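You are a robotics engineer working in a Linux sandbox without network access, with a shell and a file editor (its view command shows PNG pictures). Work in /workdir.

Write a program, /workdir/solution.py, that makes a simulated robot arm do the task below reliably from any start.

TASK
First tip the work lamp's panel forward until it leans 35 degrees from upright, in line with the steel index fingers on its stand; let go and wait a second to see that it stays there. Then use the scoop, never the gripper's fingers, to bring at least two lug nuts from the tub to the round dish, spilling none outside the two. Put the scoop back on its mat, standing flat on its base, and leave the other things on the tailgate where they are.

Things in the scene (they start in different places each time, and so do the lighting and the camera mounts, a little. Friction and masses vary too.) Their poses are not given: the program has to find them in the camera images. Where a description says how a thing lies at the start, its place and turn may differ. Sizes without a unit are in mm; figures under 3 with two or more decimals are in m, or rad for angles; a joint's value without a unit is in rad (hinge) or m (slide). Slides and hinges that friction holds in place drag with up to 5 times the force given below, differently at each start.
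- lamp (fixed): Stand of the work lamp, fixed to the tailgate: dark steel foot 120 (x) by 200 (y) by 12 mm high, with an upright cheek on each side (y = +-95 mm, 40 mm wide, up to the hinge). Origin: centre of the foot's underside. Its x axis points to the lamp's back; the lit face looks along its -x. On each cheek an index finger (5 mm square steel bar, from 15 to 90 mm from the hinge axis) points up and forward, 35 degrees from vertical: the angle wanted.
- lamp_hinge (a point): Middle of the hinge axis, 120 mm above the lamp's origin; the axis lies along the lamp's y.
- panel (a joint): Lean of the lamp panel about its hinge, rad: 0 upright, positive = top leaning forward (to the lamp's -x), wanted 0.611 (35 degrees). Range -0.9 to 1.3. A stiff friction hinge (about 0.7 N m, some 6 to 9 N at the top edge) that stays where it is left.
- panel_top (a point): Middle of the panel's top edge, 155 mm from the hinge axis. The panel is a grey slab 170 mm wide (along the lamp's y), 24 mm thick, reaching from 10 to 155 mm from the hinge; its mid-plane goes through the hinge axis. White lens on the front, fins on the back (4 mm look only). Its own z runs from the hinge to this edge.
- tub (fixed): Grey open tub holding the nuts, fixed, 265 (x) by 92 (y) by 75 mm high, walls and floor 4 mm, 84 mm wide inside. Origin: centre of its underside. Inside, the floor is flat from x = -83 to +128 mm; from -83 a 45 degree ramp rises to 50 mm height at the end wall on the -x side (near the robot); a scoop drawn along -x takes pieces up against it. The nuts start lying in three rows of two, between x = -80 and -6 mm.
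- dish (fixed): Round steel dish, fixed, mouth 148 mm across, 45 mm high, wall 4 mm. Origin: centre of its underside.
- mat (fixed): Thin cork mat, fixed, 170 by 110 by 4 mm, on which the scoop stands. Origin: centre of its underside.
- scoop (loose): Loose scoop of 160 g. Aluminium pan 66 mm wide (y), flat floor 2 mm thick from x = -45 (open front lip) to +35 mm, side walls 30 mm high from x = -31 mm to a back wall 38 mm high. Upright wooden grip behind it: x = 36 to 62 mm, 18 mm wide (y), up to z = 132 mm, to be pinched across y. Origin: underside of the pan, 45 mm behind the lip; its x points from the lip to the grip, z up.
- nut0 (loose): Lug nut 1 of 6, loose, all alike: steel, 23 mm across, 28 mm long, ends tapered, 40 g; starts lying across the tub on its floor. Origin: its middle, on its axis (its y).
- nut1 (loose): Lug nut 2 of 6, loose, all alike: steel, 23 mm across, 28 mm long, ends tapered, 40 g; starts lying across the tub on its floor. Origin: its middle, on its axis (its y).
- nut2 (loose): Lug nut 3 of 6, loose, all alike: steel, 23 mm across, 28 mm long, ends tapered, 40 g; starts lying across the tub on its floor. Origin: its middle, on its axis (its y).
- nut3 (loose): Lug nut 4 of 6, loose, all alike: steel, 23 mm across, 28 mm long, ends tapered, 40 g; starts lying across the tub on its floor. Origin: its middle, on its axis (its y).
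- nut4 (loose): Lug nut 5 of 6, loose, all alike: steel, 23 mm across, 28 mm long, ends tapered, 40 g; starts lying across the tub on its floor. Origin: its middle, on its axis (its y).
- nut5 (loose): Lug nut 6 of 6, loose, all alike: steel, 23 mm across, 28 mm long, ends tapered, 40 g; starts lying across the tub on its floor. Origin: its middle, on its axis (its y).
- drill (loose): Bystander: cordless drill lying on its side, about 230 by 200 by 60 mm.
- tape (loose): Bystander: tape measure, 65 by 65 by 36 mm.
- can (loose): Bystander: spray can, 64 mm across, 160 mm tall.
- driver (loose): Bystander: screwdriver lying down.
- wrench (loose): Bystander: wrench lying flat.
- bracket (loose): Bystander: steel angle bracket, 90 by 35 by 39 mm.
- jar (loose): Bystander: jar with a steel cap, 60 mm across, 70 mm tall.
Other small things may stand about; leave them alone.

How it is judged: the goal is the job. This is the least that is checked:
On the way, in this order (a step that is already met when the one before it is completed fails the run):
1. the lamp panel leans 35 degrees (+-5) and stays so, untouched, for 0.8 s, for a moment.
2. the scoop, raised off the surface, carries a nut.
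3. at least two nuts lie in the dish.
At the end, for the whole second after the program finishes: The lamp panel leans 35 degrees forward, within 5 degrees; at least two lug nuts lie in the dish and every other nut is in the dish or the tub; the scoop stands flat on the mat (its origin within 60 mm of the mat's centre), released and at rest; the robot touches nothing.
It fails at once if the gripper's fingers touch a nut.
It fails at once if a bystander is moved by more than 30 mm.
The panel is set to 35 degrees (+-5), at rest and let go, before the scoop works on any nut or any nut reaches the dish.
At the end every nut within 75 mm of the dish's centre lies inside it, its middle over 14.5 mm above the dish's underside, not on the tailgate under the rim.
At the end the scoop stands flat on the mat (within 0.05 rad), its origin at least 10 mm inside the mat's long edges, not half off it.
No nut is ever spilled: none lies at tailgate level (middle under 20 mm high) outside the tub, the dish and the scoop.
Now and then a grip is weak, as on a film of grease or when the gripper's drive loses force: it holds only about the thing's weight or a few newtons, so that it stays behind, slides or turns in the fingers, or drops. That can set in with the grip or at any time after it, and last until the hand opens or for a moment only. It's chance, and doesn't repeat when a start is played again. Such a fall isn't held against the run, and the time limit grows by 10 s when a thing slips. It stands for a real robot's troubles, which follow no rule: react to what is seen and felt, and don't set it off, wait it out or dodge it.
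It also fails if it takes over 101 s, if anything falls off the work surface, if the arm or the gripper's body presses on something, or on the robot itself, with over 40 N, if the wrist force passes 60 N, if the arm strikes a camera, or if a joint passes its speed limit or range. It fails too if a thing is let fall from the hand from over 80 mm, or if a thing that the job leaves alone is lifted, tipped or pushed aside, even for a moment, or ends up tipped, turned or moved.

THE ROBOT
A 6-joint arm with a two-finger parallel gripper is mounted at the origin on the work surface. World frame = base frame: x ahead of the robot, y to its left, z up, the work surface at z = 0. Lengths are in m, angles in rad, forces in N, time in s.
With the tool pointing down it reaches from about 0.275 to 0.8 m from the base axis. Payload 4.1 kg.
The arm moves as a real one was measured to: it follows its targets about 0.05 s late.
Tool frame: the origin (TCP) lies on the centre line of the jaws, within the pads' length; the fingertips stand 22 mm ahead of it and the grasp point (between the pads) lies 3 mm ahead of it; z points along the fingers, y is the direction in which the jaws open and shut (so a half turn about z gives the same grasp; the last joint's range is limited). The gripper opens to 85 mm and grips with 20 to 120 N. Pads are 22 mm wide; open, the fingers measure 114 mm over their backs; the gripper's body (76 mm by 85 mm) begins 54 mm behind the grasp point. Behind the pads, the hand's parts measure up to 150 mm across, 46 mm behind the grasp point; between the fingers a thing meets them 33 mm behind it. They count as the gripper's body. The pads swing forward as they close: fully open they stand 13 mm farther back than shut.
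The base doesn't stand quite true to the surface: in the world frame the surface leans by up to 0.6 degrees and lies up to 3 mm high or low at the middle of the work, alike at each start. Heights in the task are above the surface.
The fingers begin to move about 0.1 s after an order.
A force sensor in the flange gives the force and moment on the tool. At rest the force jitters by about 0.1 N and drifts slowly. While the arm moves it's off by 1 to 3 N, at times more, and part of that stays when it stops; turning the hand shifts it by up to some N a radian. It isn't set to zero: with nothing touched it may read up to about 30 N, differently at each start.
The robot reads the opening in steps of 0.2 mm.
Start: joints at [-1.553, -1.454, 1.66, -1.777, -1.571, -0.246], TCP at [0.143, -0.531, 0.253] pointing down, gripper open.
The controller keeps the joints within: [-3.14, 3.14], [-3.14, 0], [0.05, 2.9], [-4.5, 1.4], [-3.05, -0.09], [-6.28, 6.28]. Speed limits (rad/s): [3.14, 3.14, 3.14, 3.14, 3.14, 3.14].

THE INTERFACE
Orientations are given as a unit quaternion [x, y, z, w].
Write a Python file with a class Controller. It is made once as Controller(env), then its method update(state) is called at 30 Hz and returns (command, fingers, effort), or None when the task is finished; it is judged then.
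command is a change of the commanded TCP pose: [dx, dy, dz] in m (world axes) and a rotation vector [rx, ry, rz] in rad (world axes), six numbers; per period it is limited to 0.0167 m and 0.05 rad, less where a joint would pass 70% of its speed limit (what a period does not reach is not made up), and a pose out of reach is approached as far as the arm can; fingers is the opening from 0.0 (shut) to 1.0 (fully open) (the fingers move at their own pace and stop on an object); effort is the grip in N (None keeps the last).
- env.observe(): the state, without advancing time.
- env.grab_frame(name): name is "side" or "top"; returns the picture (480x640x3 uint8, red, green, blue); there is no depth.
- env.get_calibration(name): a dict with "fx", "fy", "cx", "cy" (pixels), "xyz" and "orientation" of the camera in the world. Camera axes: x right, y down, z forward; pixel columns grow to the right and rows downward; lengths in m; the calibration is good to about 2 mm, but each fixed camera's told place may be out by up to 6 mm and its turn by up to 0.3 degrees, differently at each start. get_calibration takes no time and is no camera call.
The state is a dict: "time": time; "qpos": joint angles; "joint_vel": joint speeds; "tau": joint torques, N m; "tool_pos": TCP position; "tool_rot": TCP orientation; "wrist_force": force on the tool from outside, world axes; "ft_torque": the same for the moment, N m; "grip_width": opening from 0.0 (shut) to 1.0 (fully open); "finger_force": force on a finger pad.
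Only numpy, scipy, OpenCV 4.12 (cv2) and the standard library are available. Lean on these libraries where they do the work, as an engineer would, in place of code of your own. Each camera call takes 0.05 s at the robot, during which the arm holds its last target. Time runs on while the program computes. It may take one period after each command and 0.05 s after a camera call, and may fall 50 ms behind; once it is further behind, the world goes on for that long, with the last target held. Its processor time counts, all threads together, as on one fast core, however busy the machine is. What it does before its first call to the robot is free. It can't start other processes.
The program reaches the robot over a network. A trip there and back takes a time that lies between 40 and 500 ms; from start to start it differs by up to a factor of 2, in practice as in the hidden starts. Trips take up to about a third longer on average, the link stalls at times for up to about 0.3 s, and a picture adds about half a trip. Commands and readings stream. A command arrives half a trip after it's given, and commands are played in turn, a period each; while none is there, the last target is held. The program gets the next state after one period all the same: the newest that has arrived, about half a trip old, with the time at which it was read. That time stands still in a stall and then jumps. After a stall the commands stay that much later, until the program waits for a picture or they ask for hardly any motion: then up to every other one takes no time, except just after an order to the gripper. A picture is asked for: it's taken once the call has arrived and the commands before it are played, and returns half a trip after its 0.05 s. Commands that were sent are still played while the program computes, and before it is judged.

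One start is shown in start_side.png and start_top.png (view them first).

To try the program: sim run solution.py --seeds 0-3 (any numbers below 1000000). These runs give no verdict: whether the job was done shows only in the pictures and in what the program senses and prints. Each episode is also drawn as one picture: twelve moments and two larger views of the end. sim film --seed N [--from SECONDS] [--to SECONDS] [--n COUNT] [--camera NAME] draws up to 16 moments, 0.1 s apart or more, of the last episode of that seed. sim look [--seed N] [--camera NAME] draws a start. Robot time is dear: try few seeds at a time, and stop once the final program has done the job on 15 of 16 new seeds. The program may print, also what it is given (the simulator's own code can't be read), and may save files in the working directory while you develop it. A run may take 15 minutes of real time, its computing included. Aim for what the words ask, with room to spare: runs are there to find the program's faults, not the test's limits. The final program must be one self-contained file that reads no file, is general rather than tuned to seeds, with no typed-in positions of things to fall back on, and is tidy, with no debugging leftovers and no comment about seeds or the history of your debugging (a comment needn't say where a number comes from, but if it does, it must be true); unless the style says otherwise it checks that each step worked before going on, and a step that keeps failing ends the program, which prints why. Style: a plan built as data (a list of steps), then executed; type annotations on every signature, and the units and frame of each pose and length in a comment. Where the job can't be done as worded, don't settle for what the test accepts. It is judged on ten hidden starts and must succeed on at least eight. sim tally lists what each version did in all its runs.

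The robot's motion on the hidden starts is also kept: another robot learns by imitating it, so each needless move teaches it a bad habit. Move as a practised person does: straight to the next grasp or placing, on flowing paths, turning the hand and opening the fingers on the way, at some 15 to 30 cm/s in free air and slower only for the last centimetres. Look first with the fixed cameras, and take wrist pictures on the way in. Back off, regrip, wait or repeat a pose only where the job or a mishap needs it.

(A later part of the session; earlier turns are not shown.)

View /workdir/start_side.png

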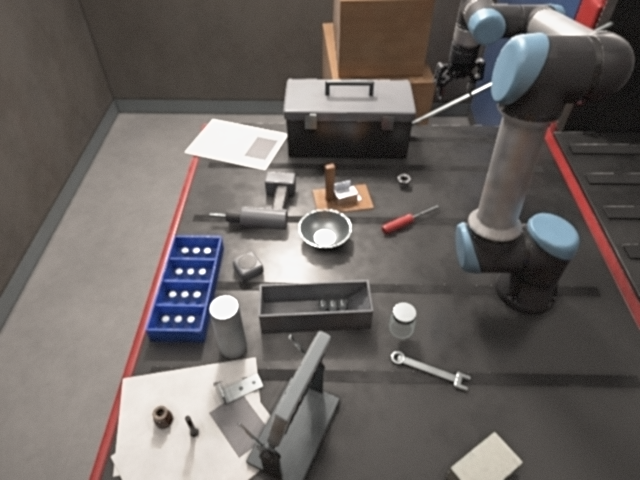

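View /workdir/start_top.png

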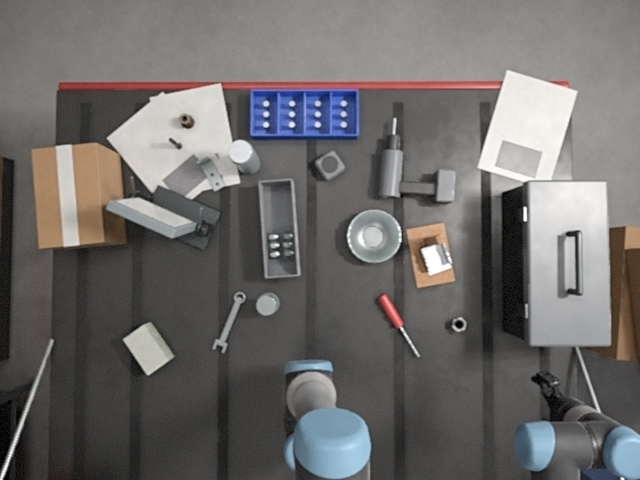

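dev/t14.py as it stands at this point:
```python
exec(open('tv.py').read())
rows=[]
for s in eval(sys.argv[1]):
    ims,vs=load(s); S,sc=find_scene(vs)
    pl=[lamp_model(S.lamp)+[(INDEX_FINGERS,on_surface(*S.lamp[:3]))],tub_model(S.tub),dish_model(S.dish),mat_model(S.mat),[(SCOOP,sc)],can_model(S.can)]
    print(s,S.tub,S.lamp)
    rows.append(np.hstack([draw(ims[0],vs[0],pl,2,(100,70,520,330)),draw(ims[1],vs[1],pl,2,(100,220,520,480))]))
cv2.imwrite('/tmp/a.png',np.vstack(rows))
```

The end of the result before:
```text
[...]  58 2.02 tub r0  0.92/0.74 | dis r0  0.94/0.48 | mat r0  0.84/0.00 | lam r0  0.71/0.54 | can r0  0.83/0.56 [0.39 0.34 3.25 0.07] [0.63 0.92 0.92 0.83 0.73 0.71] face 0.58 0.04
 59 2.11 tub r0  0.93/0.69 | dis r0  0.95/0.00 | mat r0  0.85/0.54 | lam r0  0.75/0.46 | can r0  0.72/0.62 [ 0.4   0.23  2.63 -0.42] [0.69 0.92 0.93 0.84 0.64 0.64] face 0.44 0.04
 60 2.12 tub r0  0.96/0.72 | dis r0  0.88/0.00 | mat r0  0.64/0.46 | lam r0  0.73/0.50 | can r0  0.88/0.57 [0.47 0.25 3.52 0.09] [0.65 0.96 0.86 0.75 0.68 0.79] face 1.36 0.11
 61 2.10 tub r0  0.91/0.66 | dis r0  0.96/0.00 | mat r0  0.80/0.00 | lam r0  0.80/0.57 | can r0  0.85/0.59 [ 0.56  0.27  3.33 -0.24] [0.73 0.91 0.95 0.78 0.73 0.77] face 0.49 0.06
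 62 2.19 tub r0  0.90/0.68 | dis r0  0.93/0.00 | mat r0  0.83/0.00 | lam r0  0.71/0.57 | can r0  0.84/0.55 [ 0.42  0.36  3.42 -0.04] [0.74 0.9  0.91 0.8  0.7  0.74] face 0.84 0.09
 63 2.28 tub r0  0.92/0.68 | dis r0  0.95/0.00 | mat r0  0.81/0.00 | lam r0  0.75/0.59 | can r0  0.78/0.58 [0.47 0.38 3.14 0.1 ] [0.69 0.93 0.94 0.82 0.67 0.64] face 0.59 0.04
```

```bash
cd /workdir/dev; cat > t17.py <<'E'
exec(open('tv.py').read())
o=[]
for s in eval(sys.argv[1]):
    ims,vs=load(s); S,sc=find_scene(vs); print(s,S.can)
    for k,box in ((0,(100,70,520,330)),(1,(100,220,520,480))):
        a=ims[k].copy(); cv2.circle(a,tuple(vs[k].project(on_surface(*S.can,0,.16)[:3,3]).astype(int)),14,(0,255,0),1); o.append(a[box[1]:box[3],box[0]:box[2]])
o+=[o[0]*0]*(-len(o)%4)
cv2.imwrite('/tmp/a.png',np.vstack([np.hstack(o[i:i+4]) for i in range(0,len(o),4)]))
E
python3 t17.py "[1,9,13,15,31,45,54,48]"
```

View /tmp/a.png

```text
1 [ 0.50426686 -0.10679004]
9 [0.79178472 0.13081118]
13 [0.7936238 0.0243735]
15 [0.79454389 0.01357156]
31 [ 0.61945034 -0.5000651 ]
45 [0.79025723 0.12096182]
54 [0.79111968 0.12112621]
48 [0.48956194 0.0280526 ]
```

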